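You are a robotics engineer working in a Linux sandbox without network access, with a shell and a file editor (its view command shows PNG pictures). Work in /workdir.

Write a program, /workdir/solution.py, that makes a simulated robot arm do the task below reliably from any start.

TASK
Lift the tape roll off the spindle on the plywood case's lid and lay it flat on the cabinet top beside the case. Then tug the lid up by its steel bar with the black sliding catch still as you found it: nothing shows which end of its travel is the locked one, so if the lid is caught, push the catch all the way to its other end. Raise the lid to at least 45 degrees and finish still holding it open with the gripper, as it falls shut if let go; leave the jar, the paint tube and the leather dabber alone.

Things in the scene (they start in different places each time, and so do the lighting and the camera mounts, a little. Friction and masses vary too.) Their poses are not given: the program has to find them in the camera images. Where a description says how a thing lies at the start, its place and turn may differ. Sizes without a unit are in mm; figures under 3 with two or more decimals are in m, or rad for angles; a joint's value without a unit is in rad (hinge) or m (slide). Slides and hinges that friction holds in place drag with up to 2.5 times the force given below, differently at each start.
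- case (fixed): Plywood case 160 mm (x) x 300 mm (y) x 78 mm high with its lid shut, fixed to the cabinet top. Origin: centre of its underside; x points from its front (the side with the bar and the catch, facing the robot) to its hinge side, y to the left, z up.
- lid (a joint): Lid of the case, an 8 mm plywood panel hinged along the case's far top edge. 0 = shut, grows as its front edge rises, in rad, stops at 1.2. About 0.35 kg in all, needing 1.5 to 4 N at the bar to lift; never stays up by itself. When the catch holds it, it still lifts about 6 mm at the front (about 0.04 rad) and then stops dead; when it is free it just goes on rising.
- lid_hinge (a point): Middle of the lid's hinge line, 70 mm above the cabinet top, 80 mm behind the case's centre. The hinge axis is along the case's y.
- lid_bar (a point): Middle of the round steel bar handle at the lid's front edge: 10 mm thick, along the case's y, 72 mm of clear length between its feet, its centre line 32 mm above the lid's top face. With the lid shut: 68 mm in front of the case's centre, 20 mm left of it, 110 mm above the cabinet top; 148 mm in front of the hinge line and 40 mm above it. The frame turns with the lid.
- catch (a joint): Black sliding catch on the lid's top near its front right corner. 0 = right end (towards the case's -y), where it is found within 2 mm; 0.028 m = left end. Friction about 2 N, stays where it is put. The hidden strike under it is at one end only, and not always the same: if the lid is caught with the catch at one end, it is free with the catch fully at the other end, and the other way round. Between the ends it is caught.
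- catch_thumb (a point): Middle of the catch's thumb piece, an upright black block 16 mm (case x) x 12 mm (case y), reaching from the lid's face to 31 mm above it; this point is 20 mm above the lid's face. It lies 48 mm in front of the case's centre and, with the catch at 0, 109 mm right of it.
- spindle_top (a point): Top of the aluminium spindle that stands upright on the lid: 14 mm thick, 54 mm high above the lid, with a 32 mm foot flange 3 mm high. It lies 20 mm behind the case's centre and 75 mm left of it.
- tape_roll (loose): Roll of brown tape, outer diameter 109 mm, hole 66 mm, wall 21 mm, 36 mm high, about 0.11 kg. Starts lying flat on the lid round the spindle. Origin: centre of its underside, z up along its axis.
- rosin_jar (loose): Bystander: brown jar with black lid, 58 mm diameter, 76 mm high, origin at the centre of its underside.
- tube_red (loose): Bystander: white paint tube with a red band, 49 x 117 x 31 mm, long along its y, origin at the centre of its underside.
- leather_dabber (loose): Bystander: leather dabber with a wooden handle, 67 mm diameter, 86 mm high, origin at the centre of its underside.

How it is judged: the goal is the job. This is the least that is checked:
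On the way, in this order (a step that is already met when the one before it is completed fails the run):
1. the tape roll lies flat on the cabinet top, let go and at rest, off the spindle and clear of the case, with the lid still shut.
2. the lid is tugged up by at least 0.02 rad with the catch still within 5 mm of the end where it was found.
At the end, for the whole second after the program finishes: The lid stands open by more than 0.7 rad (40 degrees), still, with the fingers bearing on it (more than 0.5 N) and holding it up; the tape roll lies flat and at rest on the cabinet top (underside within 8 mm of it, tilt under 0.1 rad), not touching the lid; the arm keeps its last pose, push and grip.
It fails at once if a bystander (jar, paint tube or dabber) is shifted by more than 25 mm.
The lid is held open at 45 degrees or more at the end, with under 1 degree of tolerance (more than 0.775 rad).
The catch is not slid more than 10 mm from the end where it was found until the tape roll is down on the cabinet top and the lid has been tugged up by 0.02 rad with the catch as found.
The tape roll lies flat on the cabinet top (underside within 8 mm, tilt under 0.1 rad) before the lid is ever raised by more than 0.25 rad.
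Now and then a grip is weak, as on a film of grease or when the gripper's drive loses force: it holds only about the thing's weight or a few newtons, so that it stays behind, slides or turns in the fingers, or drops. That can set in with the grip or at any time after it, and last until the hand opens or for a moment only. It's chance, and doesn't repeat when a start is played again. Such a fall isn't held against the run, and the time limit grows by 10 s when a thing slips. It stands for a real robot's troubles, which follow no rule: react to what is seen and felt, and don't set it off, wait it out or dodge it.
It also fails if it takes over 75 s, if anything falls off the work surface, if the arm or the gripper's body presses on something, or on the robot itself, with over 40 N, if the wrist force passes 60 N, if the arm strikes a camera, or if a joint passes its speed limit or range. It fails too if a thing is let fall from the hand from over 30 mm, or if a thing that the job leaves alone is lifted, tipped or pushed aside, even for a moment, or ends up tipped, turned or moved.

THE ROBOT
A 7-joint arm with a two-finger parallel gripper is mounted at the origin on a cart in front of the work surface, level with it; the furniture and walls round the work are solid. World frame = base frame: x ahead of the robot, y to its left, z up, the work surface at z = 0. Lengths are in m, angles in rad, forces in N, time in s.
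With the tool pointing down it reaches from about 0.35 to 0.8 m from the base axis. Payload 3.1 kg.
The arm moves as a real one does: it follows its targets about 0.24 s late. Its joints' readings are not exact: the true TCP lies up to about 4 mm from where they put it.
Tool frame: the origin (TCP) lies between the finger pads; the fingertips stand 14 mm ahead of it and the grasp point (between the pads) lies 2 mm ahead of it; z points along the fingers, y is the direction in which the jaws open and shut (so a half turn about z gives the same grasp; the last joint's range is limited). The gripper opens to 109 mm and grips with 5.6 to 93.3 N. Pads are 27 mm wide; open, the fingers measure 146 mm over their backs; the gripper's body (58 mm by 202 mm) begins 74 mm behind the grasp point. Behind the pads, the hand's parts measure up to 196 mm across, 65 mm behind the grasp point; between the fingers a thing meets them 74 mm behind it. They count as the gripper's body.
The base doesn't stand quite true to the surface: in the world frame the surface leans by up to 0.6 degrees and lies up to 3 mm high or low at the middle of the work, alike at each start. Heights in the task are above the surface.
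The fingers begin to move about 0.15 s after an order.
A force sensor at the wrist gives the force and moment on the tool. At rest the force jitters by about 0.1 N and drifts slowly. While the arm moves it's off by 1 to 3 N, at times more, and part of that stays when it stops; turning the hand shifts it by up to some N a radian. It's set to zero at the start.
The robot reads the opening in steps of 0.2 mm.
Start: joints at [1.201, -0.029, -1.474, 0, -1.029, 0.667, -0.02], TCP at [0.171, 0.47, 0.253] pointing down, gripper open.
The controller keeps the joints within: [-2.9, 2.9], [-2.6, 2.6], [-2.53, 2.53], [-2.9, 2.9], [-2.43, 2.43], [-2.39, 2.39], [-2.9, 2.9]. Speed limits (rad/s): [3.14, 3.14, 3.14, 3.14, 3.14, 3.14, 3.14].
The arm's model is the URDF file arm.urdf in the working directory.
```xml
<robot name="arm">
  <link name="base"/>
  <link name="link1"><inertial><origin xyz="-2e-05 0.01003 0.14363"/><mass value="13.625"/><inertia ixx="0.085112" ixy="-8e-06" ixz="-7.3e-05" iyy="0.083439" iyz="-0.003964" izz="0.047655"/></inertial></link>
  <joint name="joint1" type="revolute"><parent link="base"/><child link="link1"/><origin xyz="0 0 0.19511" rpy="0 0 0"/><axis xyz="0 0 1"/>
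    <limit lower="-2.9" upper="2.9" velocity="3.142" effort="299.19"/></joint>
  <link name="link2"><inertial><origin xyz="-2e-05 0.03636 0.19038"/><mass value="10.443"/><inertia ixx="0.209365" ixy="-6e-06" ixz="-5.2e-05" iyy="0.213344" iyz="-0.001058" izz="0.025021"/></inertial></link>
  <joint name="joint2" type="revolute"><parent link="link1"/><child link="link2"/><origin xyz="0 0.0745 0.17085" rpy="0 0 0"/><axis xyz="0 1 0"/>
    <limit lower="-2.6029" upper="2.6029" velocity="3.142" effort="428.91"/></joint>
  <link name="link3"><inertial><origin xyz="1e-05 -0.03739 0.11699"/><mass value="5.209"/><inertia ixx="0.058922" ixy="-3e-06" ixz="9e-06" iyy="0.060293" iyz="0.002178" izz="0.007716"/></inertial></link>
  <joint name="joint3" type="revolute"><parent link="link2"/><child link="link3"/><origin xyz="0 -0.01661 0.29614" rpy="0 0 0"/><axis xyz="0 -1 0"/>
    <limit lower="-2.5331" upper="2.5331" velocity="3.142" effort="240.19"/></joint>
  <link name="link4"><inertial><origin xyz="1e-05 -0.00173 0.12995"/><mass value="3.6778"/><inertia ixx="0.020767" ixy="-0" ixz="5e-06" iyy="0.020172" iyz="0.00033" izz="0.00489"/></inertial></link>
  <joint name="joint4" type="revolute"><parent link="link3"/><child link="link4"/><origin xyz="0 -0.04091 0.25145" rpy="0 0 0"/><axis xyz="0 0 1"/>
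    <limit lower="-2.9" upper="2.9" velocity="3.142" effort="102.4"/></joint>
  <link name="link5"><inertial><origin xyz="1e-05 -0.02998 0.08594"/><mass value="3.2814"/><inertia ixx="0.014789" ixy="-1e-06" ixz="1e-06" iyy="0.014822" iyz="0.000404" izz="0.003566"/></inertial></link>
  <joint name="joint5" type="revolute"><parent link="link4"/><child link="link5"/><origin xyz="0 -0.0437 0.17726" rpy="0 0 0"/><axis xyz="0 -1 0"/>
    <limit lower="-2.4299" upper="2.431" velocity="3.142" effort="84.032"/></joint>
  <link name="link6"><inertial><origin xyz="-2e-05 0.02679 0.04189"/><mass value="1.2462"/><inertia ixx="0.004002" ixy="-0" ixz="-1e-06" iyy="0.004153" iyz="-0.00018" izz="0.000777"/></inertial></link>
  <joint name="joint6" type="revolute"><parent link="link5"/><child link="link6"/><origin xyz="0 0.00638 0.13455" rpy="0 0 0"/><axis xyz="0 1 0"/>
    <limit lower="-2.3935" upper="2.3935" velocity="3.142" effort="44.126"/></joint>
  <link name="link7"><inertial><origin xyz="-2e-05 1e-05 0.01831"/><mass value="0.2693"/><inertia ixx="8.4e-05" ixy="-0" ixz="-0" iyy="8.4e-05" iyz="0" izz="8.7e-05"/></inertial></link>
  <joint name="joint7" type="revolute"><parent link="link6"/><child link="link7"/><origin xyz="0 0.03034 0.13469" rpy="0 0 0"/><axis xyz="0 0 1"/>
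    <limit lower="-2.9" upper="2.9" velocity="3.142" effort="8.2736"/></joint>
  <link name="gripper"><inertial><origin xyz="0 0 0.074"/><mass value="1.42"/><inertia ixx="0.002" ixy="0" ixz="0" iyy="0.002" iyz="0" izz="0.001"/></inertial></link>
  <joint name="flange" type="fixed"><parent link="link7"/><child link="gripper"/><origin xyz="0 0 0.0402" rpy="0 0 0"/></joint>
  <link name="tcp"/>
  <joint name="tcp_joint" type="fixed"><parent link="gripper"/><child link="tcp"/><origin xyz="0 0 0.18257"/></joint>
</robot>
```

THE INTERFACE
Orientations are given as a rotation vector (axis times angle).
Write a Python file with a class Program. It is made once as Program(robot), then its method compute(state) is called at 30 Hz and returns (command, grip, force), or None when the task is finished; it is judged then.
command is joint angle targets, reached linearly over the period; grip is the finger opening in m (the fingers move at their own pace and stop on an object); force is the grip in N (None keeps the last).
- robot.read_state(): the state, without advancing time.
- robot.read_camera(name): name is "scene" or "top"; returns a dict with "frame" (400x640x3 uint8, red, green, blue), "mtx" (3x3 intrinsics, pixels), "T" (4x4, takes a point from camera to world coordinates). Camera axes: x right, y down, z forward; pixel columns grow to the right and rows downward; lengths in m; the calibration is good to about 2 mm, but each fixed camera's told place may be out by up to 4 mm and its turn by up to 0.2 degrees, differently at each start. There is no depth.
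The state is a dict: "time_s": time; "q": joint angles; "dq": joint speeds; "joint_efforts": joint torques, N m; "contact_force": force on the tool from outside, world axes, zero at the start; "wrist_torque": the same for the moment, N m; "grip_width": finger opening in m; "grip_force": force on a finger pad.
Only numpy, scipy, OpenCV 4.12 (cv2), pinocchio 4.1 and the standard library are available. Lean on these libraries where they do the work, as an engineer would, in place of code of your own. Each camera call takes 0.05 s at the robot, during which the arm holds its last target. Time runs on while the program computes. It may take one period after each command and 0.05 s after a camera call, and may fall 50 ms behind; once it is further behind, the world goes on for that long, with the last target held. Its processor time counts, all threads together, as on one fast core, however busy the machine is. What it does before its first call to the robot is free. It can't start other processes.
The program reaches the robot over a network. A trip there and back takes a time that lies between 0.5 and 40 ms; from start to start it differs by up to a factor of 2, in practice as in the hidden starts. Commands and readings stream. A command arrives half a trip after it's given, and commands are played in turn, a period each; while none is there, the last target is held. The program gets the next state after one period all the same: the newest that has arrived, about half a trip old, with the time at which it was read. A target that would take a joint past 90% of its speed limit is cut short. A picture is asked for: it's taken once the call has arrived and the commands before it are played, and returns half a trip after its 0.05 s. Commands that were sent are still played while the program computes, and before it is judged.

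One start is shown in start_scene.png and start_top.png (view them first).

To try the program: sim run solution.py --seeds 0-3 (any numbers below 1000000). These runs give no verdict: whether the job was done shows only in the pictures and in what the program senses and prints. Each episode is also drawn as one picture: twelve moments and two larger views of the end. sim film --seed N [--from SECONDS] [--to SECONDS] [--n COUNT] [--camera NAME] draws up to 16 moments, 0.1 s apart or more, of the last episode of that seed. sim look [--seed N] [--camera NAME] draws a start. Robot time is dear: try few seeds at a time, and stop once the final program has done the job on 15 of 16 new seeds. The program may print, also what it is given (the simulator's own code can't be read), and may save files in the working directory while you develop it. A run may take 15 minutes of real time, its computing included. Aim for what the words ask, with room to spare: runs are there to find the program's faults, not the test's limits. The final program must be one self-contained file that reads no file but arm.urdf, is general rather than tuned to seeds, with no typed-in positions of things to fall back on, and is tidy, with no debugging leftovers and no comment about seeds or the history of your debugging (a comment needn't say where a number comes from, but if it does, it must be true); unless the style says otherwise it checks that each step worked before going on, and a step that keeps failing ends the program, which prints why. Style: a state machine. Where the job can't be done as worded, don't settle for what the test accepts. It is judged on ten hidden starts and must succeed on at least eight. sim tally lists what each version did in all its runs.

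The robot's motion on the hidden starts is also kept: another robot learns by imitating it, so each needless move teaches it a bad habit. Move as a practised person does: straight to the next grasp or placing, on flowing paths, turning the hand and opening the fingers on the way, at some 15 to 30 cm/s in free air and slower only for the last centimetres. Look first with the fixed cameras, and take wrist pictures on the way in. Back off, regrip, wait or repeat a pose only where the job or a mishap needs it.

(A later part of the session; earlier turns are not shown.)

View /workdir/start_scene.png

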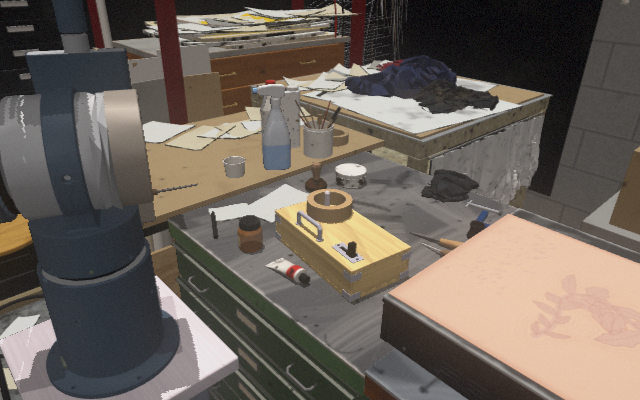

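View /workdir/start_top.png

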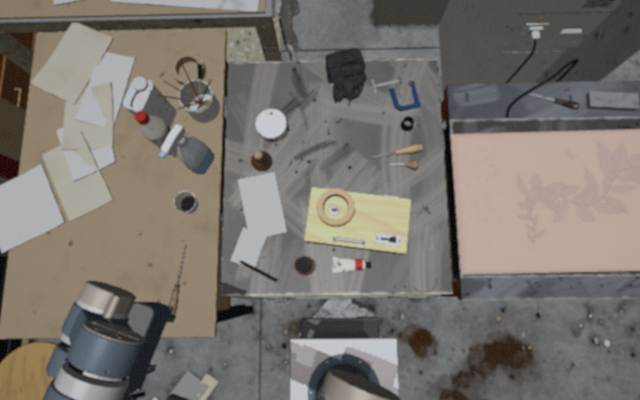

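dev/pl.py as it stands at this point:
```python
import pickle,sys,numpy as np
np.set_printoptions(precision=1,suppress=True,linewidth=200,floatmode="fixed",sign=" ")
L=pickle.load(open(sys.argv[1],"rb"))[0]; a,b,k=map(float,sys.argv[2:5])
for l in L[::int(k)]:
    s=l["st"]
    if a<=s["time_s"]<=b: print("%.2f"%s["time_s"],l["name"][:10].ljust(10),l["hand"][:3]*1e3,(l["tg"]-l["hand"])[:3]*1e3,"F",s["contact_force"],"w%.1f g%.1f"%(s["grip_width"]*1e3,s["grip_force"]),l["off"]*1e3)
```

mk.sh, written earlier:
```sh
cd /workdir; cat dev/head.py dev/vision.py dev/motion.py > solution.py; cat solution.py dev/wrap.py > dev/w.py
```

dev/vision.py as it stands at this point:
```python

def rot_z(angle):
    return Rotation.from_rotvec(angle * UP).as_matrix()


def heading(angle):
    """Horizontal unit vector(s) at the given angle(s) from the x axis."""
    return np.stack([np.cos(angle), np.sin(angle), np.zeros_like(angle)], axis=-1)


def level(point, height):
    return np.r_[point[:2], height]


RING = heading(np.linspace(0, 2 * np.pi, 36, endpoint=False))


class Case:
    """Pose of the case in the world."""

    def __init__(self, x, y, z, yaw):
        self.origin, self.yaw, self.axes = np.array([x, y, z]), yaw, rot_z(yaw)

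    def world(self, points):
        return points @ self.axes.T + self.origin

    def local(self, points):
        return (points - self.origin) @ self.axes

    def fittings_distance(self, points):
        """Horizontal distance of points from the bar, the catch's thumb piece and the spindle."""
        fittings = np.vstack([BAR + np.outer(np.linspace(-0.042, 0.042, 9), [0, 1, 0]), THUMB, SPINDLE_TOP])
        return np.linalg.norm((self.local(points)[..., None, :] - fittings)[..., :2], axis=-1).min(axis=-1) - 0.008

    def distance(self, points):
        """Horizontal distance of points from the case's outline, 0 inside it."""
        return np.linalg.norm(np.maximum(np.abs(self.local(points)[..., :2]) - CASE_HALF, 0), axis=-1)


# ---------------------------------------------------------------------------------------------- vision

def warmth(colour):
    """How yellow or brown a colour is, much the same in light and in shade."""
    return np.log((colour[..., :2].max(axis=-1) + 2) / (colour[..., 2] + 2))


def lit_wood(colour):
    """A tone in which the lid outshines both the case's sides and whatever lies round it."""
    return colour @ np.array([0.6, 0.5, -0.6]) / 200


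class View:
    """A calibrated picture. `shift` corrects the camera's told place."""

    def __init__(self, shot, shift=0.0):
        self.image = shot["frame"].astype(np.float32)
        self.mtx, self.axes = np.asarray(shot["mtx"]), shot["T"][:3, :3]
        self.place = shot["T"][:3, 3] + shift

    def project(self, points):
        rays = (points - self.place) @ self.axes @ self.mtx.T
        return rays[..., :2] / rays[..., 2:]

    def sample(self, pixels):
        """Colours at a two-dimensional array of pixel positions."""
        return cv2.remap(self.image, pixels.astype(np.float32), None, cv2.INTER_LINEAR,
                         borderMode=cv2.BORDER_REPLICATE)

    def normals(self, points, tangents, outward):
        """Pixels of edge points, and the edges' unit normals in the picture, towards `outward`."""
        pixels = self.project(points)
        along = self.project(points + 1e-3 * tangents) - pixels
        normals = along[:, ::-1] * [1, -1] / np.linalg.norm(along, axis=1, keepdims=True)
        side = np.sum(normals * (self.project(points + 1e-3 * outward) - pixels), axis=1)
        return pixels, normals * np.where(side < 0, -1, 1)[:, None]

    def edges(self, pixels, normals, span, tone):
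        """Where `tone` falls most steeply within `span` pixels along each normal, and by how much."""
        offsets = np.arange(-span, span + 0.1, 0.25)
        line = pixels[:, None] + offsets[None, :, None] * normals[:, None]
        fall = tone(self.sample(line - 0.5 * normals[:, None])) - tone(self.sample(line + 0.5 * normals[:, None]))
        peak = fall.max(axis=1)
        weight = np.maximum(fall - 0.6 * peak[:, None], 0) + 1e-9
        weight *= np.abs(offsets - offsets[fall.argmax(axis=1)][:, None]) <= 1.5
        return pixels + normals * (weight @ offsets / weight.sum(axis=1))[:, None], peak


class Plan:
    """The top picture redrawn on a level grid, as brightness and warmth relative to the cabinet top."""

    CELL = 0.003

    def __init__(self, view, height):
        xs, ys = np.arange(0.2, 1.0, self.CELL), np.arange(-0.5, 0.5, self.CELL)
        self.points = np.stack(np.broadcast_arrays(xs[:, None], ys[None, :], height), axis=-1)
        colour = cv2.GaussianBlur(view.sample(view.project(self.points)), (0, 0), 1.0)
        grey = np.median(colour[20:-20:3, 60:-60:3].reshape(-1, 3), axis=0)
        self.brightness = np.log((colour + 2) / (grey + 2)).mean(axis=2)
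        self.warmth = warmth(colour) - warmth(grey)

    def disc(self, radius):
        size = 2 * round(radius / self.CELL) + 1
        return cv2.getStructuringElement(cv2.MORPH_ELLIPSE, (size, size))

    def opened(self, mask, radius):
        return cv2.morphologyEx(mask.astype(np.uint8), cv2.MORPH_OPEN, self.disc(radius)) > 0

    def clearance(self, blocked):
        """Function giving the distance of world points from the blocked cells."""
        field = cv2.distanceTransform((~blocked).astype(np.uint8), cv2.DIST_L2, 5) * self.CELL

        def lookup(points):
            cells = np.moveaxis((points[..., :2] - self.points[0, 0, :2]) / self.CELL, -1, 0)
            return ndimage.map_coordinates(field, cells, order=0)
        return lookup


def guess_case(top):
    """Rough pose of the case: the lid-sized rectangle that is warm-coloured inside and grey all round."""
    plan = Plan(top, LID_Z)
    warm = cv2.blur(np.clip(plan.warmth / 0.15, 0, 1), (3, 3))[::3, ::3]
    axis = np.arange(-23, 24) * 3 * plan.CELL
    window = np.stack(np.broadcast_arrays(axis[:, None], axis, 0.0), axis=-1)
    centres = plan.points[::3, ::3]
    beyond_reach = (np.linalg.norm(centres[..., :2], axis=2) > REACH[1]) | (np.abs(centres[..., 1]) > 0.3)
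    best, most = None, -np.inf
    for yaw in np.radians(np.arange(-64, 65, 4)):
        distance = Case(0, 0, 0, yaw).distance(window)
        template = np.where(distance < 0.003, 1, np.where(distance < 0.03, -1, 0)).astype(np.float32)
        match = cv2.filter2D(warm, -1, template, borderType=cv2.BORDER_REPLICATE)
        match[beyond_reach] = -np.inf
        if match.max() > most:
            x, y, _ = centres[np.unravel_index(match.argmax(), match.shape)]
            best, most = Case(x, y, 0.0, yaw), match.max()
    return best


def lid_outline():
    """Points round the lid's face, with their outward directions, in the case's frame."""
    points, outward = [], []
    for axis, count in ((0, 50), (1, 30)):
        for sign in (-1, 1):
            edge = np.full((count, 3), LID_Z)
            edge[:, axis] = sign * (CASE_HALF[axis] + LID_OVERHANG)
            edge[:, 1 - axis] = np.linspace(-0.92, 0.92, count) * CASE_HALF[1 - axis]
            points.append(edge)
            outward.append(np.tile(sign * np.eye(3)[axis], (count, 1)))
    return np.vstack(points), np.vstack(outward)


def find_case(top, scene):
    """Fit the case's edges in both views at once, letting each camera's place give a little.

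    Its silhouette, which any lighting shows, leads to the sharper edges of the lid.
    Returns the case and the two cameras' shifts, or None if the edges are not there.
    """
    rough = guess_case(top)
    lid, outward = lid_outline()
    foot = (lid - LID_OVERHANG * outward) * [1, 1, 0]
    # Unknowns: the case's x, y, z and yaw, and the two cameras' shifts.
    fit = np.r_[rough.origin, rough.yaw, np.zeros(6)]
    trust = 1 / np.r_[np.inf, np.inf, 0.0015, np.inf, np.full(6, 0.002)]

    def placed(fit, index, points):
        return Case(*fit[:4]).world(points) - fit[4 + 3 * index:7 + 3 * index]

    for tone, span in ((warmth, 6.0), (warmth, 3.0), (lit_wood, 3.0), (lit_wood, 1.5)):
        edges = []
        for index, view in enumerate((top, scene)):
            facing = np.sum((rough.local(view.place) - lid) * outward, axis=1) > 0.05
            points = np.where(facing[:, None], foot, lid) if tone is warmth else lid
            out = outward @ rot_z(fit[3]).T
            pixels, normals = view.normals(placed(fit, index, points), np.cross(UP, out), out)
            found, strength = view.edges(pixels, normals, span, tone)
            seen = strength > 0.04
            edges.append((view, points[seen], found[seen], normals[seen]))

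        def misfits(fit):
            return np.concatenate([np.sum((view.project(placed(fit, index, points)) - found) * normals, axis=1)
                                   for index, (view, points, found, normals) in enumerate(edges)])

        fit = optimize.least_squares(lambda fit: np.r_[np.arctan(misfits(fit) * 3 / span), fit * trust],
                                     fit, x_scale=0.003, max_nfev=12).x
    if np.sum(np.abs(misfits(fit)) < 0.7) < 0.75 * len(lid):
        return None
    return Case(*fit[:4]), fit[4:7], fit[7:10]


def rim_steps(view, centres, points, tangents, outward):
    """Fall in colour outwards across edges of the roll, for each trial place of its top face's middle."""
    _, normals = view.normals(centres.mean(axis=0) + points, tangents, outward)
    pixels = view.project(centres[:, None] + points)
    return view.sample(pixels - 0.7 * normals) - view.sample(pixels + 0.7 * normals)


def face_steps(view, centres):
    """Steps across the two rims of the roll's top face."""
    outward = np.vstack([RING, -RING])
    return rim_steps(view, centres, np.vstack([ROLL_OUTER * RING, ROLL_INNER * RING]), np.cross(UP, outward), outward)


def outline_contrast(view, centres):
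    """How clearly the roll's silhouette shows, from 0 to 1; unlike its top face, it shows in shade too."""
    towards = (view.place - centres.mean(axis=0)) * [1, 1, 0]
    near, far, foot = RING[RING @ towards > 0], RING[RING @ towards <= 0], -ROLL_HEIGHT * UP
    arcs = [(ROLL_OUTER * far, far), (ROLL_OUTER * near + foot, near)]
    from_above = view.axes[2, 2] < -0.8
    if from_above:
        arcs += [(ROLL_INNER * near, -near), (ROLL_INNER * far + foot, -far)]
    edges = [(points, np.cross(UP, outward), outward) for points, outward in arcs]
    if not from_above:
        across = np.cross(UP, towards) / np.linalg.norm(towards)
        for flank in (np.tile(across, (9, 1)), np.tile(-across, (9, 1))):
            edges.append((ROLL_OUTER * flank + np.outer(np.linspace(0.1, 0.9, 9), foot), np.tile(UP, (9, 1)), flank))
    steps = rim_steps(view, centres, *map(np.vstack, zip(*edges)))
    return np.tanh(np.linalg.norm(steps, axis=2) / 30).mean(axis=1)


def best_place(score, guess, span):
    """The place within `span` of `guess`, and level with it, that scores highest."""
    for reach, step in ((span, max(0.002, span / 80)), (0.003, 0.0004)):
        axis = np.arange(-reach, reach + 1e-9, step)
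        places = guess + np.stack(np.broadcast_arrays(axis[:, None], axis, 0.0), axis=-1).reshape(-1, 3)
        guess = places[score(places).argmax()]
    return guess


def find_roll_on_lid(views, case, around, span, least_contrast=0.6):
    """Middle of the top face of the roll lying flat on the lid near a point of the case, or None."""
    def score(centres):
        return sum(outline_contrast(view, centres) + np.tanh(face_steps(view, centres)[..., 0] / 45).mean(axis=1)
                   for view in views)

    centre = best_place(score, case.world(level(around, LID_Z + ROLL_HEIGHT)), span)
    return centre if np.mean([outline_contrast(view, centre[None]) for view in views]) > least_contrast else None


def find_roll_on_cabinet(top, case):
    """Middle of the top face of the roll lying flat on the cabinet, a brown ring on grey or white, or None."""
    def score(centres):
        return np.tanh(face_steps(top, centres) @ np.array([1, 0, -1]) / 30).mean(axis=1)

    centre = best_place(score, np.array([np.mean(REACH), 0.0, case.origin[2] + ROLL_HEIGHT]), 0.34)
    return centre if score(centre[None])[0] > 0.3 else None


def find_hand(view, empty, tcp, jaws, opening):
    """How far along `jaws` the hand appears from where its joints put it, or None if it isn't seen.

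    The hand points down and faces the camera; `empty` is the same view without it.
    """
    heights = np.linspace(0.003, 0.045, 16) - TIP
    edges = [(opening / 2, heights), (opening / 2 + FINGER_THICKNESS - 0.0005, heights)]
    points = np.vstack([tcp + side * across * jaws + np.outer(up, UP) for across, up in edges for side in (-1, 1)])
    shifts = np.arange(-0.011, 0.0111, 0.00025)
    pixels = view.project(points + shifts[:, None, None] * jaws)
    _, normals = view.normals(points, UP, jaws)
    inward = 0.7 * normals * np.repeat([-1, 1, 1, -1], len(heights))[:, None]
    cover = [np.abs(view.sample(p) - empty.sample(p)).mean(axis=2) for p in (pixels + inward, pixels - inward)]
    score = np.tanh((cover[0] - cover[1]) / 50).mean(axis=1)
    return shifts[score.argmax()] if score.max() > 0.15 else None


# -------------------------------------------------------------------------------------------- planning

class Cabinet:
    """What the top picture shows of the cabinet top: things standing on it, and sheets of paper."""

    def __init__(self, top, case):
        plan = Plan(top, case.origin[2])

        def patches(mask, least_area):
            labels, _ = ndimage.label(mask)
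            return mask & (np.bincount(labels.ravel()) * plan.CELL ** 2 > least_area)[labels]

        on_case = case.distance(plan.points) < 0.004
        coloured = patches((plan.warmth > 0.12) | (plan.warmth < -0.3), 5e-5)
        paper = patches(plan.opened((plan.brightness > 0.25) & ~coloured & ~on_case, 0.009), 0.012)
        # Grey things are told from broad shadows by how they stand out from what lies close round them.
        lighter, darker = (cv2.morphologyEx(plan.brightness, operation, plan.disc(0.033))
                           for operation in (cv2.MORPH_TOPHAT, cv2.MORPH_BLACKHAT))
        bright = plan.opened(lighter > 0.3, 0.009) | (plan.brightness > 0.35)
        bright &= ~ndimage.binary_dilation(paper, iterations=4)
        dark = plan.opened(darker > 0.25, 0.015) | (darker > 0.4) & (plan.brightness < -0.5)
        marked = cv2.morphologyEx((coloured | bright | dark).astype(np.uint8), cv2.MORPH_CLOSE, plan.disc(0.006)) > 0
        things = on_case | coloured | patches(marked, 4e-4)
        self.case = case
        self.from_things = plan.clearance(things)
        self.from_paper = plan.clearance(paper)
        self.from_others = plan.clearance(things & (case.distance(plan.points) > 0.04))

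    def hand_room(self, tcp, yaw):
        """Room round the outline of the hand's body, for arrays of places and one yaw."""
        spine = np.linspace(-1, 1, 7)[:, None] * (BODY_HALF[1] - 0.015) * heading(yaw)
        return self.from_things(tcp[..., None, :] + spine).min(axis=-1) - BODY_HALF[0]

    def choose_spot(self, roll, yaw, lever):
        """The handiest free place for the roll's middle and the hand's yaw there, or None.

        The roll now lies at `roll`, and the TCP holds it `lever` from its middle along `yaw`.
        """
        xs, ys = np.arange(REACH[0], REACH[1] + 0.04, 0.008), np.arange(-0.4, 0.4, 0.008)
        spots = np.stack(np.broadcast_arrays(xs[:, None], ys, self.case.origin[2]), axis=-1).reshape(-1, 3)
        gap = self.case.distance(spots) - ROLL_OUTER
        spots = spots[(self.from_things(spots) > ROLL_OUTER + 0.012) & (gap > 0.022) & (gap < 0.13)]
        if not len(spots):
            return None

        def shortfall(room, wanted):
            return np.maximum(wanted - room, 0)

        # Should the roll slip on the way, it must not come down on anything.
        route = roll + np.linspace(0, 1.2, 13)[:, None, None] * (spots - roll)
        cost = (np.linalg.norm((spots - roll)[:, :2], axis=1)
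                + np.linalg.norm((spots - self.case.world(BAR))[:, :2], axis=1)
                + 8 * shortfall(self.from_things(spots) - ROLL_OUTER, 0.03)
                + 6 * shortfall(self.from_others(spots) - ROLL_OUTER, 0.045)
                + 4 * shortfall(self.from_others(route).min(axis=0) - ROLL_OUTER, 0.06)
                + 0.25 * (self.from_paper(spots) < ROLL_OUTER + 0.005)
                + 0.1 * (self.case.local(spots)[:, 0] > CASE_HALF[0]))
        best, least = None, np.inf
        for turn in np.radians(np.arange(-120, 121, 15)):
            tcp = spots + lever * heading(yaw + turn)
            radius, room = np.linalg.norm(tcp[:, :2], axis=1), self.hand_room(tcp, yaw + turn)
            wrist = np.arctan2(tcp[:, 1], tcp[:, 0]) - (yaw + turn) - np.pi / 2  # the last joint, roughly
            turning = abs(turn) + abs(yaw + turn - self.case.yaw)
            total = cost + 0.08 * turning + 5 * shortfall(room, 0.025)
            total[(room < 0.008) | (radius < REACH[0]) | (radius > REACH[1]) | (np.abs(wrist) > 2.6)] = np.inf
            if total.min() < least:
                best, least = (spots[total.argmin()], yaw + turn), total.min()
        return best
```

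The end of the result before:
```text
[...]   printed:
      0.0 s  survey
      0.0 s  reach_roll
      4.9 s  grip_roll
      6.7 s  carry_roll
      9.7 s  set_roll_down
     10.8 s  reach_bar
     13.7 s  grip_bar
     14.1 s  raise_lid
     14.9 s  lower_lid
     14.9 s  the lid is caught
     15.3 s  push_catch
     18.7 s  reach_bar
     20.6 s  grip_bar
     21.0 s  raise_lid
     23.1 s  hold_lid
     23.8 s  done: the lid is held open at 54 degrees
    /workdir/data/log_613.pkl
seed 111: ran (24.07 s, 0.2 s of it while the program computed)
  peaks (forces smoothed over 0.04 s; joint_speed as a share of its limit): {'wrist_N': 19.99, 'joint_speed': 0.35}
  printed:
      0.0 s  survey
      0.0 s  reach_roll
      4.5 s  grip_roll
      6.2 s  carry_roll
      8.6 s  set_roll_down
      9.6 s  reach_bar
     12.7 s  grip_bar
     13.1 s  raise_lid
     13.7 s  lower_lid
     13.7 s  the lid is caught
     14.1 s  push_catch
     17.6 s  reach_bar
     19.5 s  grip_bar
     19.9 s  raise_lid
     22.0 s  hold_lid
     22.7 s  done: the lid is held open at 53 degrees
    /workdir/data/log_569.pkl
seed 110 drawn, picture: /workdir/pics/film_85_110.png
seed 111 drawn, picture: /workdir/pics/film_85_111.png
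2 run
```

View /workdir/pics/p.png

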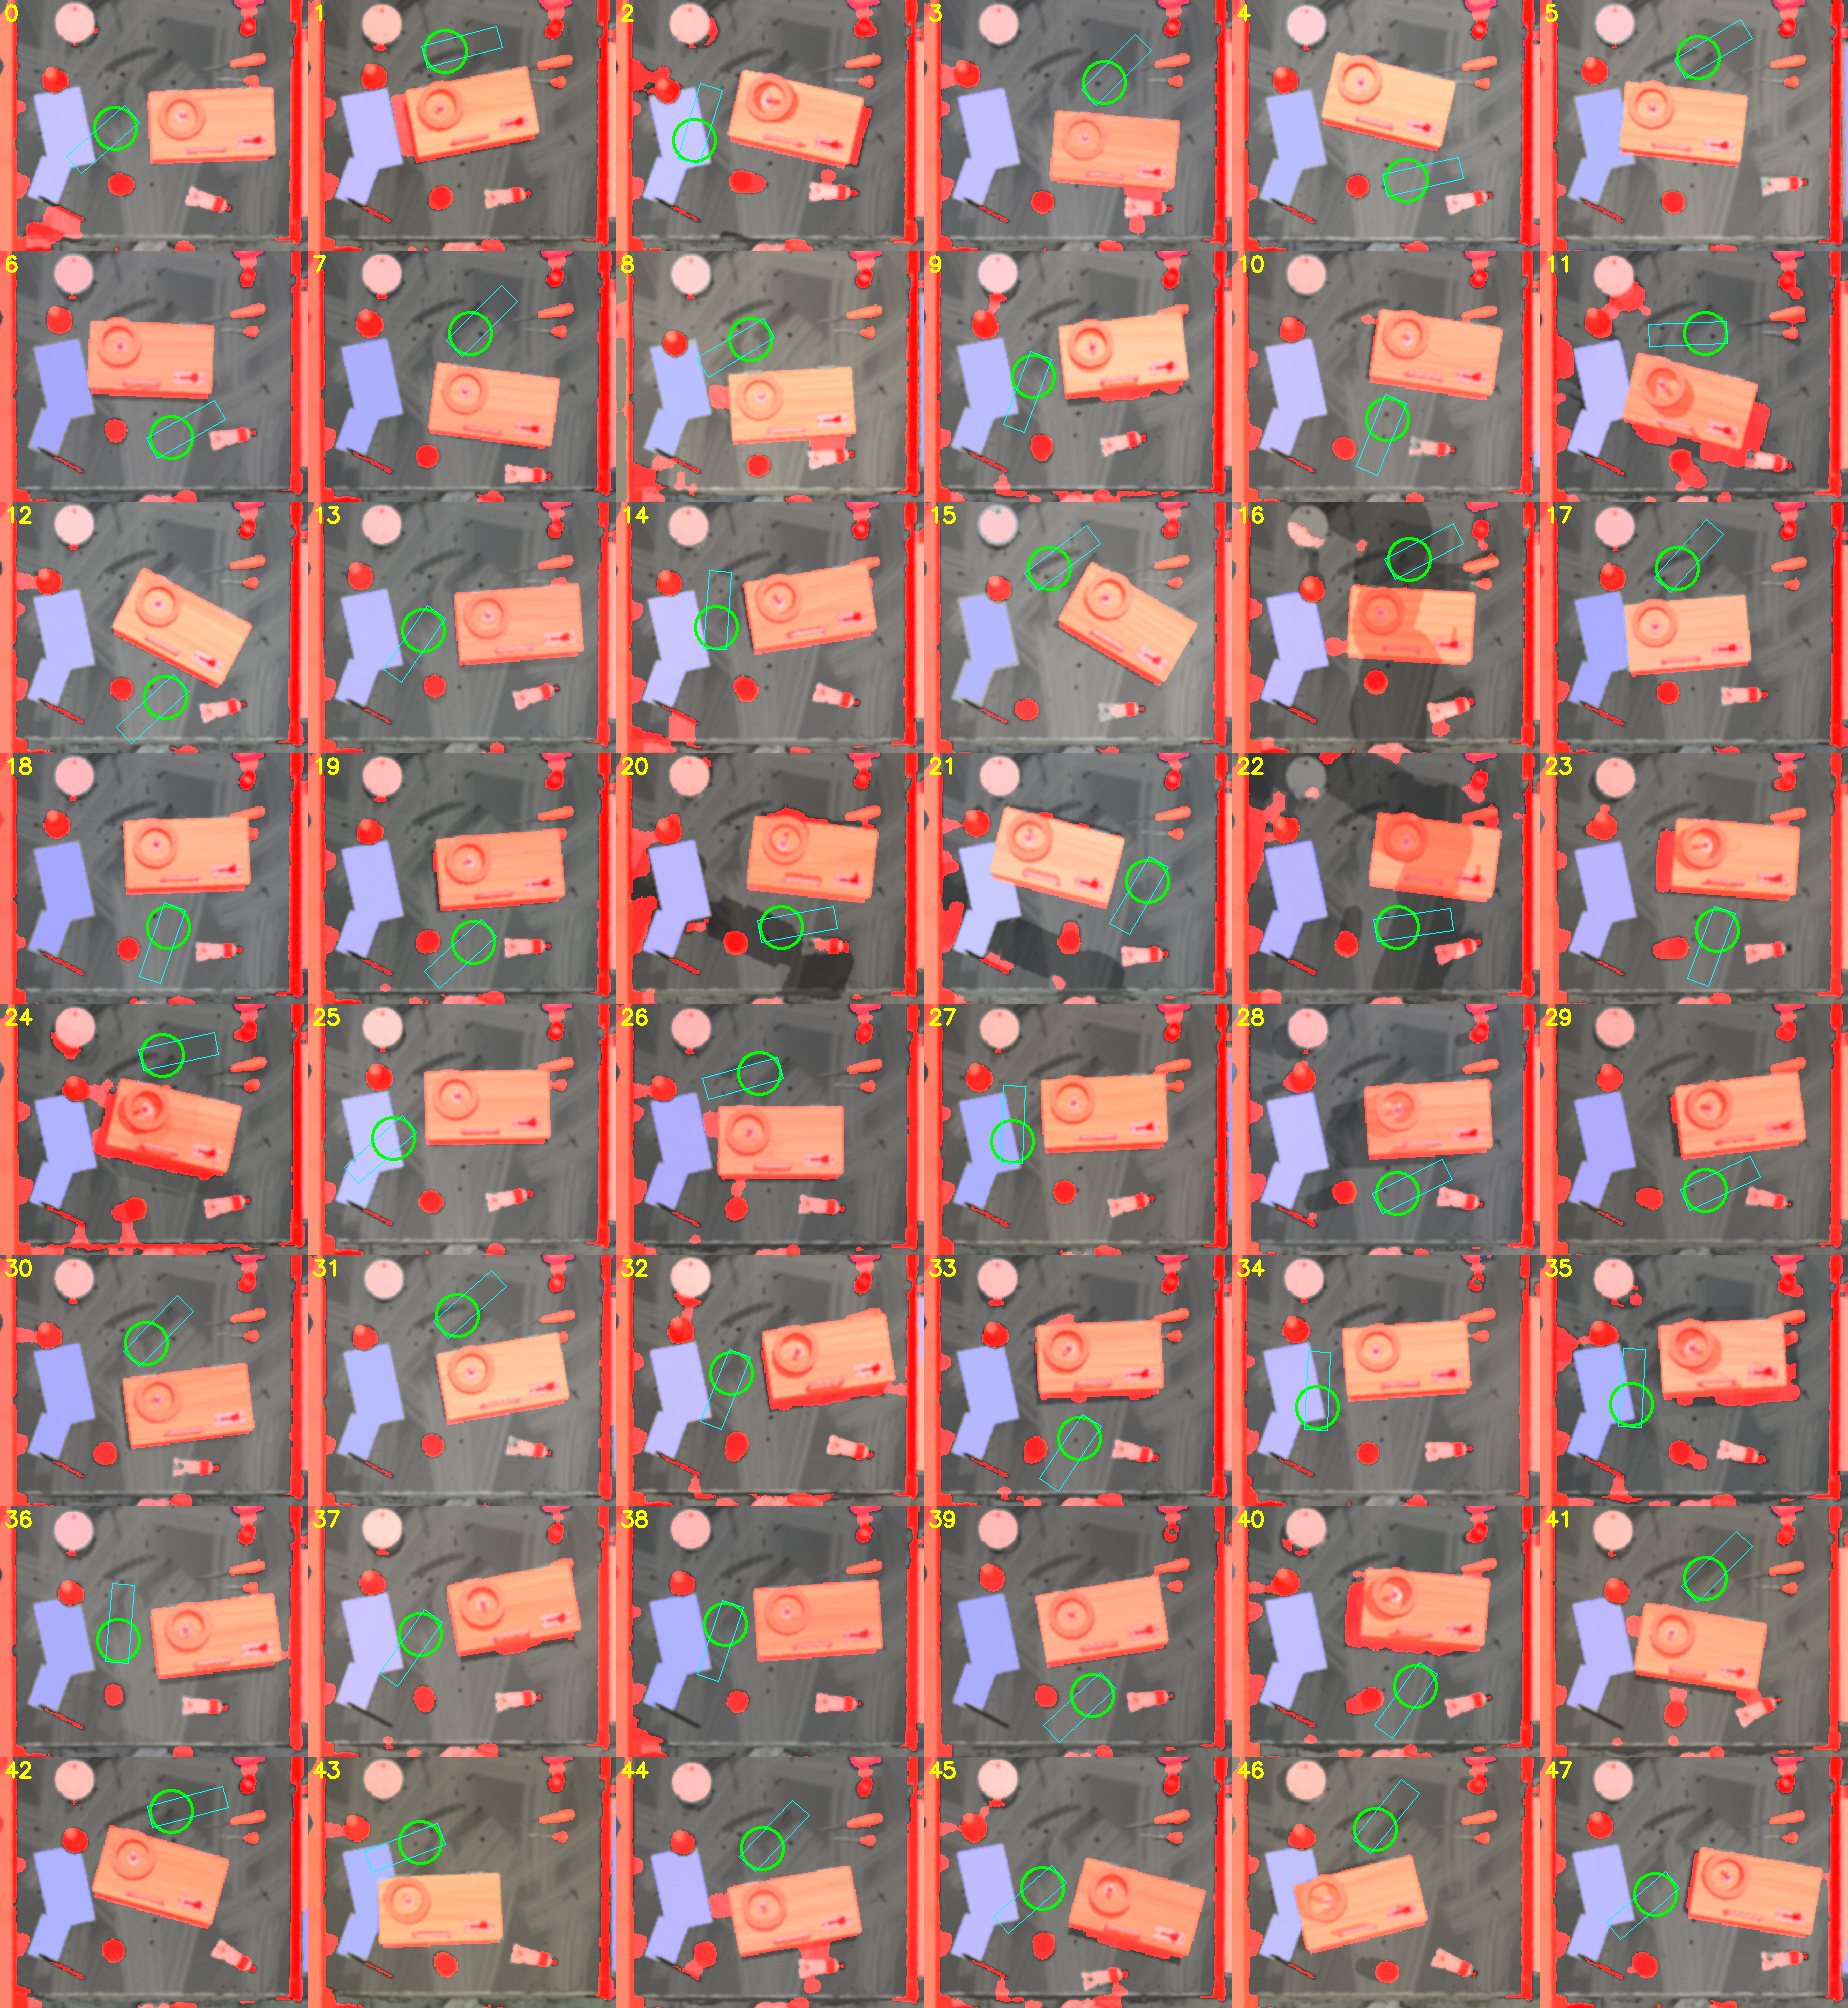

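```bash
cd /workdir; sed -i 's/bright = plan.opened(lighter > 0.3, 0.009) | (plan.brightness > 0.35)/bright = plan.opened(lighter > 0.3, 0.009) | (np.minimum(lighter, plan.brightness) > 0.2)\n        bright |= plan.brightness > 0.35/' dev/vision.py; sh dev/mk.sh; OPENBLAS_NUM_THREADS=1 python dev/tv.py 0 48 | awk '{print $NF}' | sort | uniq -c; python dev/pl.py data/log_613.pkl 17 19.5 3; python dev/pl.py data/log_569.pkl 16.9 18.3 3
```

View /workdir/pics/p.png

```text
     48 False
17.06 push_catch [ 564.0 -200.0  111.2] [ 1.4  9.9 -6.3] F [-3.4  2.5 -1.9] w0.5 g0.0 [-0.5  0.9  0.0]
17.16 push_catch [ 564.5 -198.0  107.8] [ 0.9 12.0 -2.8] F [-4.0  1.8 -0.9] w0.5 g0.0 [-0.5  0.9  0.0]
17.26 push_catch [ 566.3 -194.5  106.4] [-0.9 12.4 -1.4] F [-2.9  1.8 -0.4] w0.5 g0.0 [-0.5  0.9  0.0]
17.36 push_catch [ 565.6 -190.0  105.3] [-0.3 12.0 -0.4] F [-4.9  1.2 -0.9] w0.5 g0.0 [-0.5  0.9  0.0]
17.46 push_catch [ 565.6 -187.3  105.3] [-0.3 13.2 -0.4] F [-4.4 -2.6 -0.0] w0.5 g2.0 [-0.5  0.9  0.0]
17.56 push_catch [ 565.6 -183.0  105.3] [-0.3 12.9 -0.4] F [-4.8 -1.6  0.3] w0.5 g1.9 [-0.5  0.9  0.0]
17.66 push_catch [ 565.6 -178.9  105.3] [-0.3 11.1 -0.4] F [-5.1 -1.6 -0.1] w0.5 g1.9 [-0.5  0.9  0.0]
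17.76 push_catch [ 565.6 -174.8  105.3] [-0.3  8.8 -0.4] F [-4.8 -1.4  0.9] w0.5 g1.9 [-0.5  0.9  0.0]
17.86 push_catch [ 565.6 -171.3  105.3] [-0.3  7.1 -0.4] F [-4.7 -1.5  1.3] w0.5 g1.9 [-0.5  0.9  0.0]
17.96 push_catch [ 565.6 -168.9  105.3] [-0.3  6.5 -0.4] F [-4.9 -1.5  1.3] w0.5 g1.9 [-0.5  0.9  0.0]
18.06 push_catch [ 565.6 -166.7  105.3] [-0.2  6.1 -0.3] F [-5.1 -1.7  2.0] w0.5 g1.9 [-0.5  0.9  0.0]
18.16 push_catch [ 565.5 -164.7  105.3] [-0.2  5.9 -0.3] F [-4.8 -1.3  2.2] w0.5 g1.9 [-0.5  0.9  0.0]
18.26 push_catch [ 565.6 -163.2  105.3] [-0.3  6.2 -0.3] F [-5.6 -5.5  3.5] w0.5 g3.3 [-0.5  0.9  0.0]
18.36 push_catch [ 565.6 -163.0  105.4] [ 0.0 -0.5  0.0] F [ -6.8 -10.7   2.9] w0.5 g6.2 [-0.5  0.9  0.0]
18.46 push_catch [ 565.5 -162.9  105.4] [ 0.0 -6.9 -0.0] F [ -7.2 -14.6   2.2] w0.5 g8.1 [-0.5  0.9  0.0]
18.56 push_catch [ 565.5 -163.0  105.4] [  0.0 -10.1  -0.0] F [ -5.9 -11.9   1.6] w0.5 g6.9 [-0.5  0.9  0.0]
18.66 push_catch [ 565.5 -163.3  105.3] [ 0.0 -9.7  0.0] F [-3.9  0.2  0.4] w0.5 g1.0 [-0.5  0.9  0.0]
18.76 reach_bar  [ 565.1 -165.6  104.9] [ 0.5 -7.4  4.5] F [-3.4  2.5 -0.5] w0.5 g0.0 [-0.5  0.9  0.0]
18.86 reach_bar  [ 565.3 -168.8  104.9] [ 0.3 -4.2 16.4] F [-3.3  1.9 -0.7] w0.5 g0.0 [-0.5  0.9  0.0]
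18.96 reach_bar  [ 565.3 -170.3  106.4] [ 0.3 -2.6 32.4] F [-4.1  1.4 -1.0] w0.5 g0.0 [-0.5  0.9  0.0]
19.06 reach_bar  [ 564.5 -171.1  111.4] [  0.3   2.5  38.0] F [-4.0  2.0 -2.5] w0.5 g0.0 [-0.5  0.9  0.0]
19.16 reach_bar  [ 564.9 -171.8  123.8] [-1.7 13.6 30.0] F [-4.2  2.5 -1.6] w0.5 g0.0 [-0.5  0.9  0.0]
19.26 reach_bar  [ 567.0 -172.3  138.5] [-6.7 32.6 15.5] F [-3.6  0.4  0.5] w0.5 g0.0 [-0.5  0.9  0.0]
19.36 reach_bar  [ 566.0 -167.0  147.4] [-9.7 53.2  6.5] F [-2.9  1.6  0.2] w8.7 g0.0 [-0.5  0.9  0.0]
19.46 reach_bar  [ 563.4 -154.5  151.5] [-11.5  68.2   2.4] F [-4.0  1.9 -0.4] w27.1 g0.0 [-0.5  0.9  0.0]
16.96 push_catch [ 515.5 -138.5  104.9] [ 0.2  5.9 -0.2] F [-3.6 -3.2  1.6] w0.5 g1.2 [-4.9  0.3  0.0]
17.06 push_catch [ 515.7 -136.6  104.8] [ 0.2  5.7 -0.1] F [-3.6 -2.7  2.3] w0.5 g1.2 [-4.9  0.3  0.0]
17.16 push_catch [ 515.8 -135.1  104.8] [ 0.2  6.1 -0.2] F [-4.1 -6.6  2.3] w0.5 g2.4 [-4.9  0.3  0.0]
17.26 push_catch [ 515.8 -134.8  104.9] [-0.0 -0.5  0.0] F [ -5.1 -12.7   1.0] w0.5 g5.9 [-4.9  0.3  0.0]
17.36 push_catch [ 515.8 -134.7  104.9] [-0.4 -6.9 -0.0] F [ -5.5 -16.8   1.1] w0.5 g8.0 [-4.9  0.3  0.0]
17.46 push_catch [ 515.7 -134.8  104.9] [ -0.6 -10.0  -0.0] F [ -4.5 -13.9   1.1] w0.5 g6.6 [-4.9  0.3  0.0]
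17.56 push_catch [ 515.7 -135.3  104.8] [-0.6 -9.6  0.1] F [-2.4 -1.3  0.1] w0.5 g0.4 [-4.9  0.3  0.0]
17.66 reach_bar  [ 515.3 -138.4  104.6] [-0.1 -6.5  4.3] F [-2.2 -0.6 -0.9] w0.5 g0.0 [-4.9  0.3  0.0]
17.76 reach_bar  [ 515.3 -141.3  104.7] [-0.2 -3.6 16.2] F [-1.7 -0.7 -0.3] w0.5 g0.0 [-4.9  0.3  0.0]
17.86 reach_bar  [ 515.0 -142.6  106.0] [ 0.2 -2.1 32.3] F [-2.6 -0.7 -0.5] w0.5 g0.0 [-4.9  0.3  0.0]
17.96 reach_bar  [ 514.1 -143.0  111.1] [  0.7   2.5  37.9] F [-2.6 -1.4 -1.5] w0.5 g0.0 [-4.9  0.3  0.0]
18.06 reach_bar  [ 514.7 -143.8  123.7] [-1.0 13.7 29.8] F [-1.8 -2.4 -0.8] w0.5 g0.0 [-4.9  0.3  0.0]
18.16 reach_bar  [ 516.8 -144.1  138.0] [-4.8 32.7 15.6] F [-2.3 -2.5  0.9] w0.5 g0.0 [-4.9  0.3  0.0]
18.26 reach_bar  [ 516.1 -138.5  146.8] [-6.5 53.1  6.8] F [-2.4 -1.6 -0.3] w8.7 g0.0 [-4.9  0.3  0.0]
```

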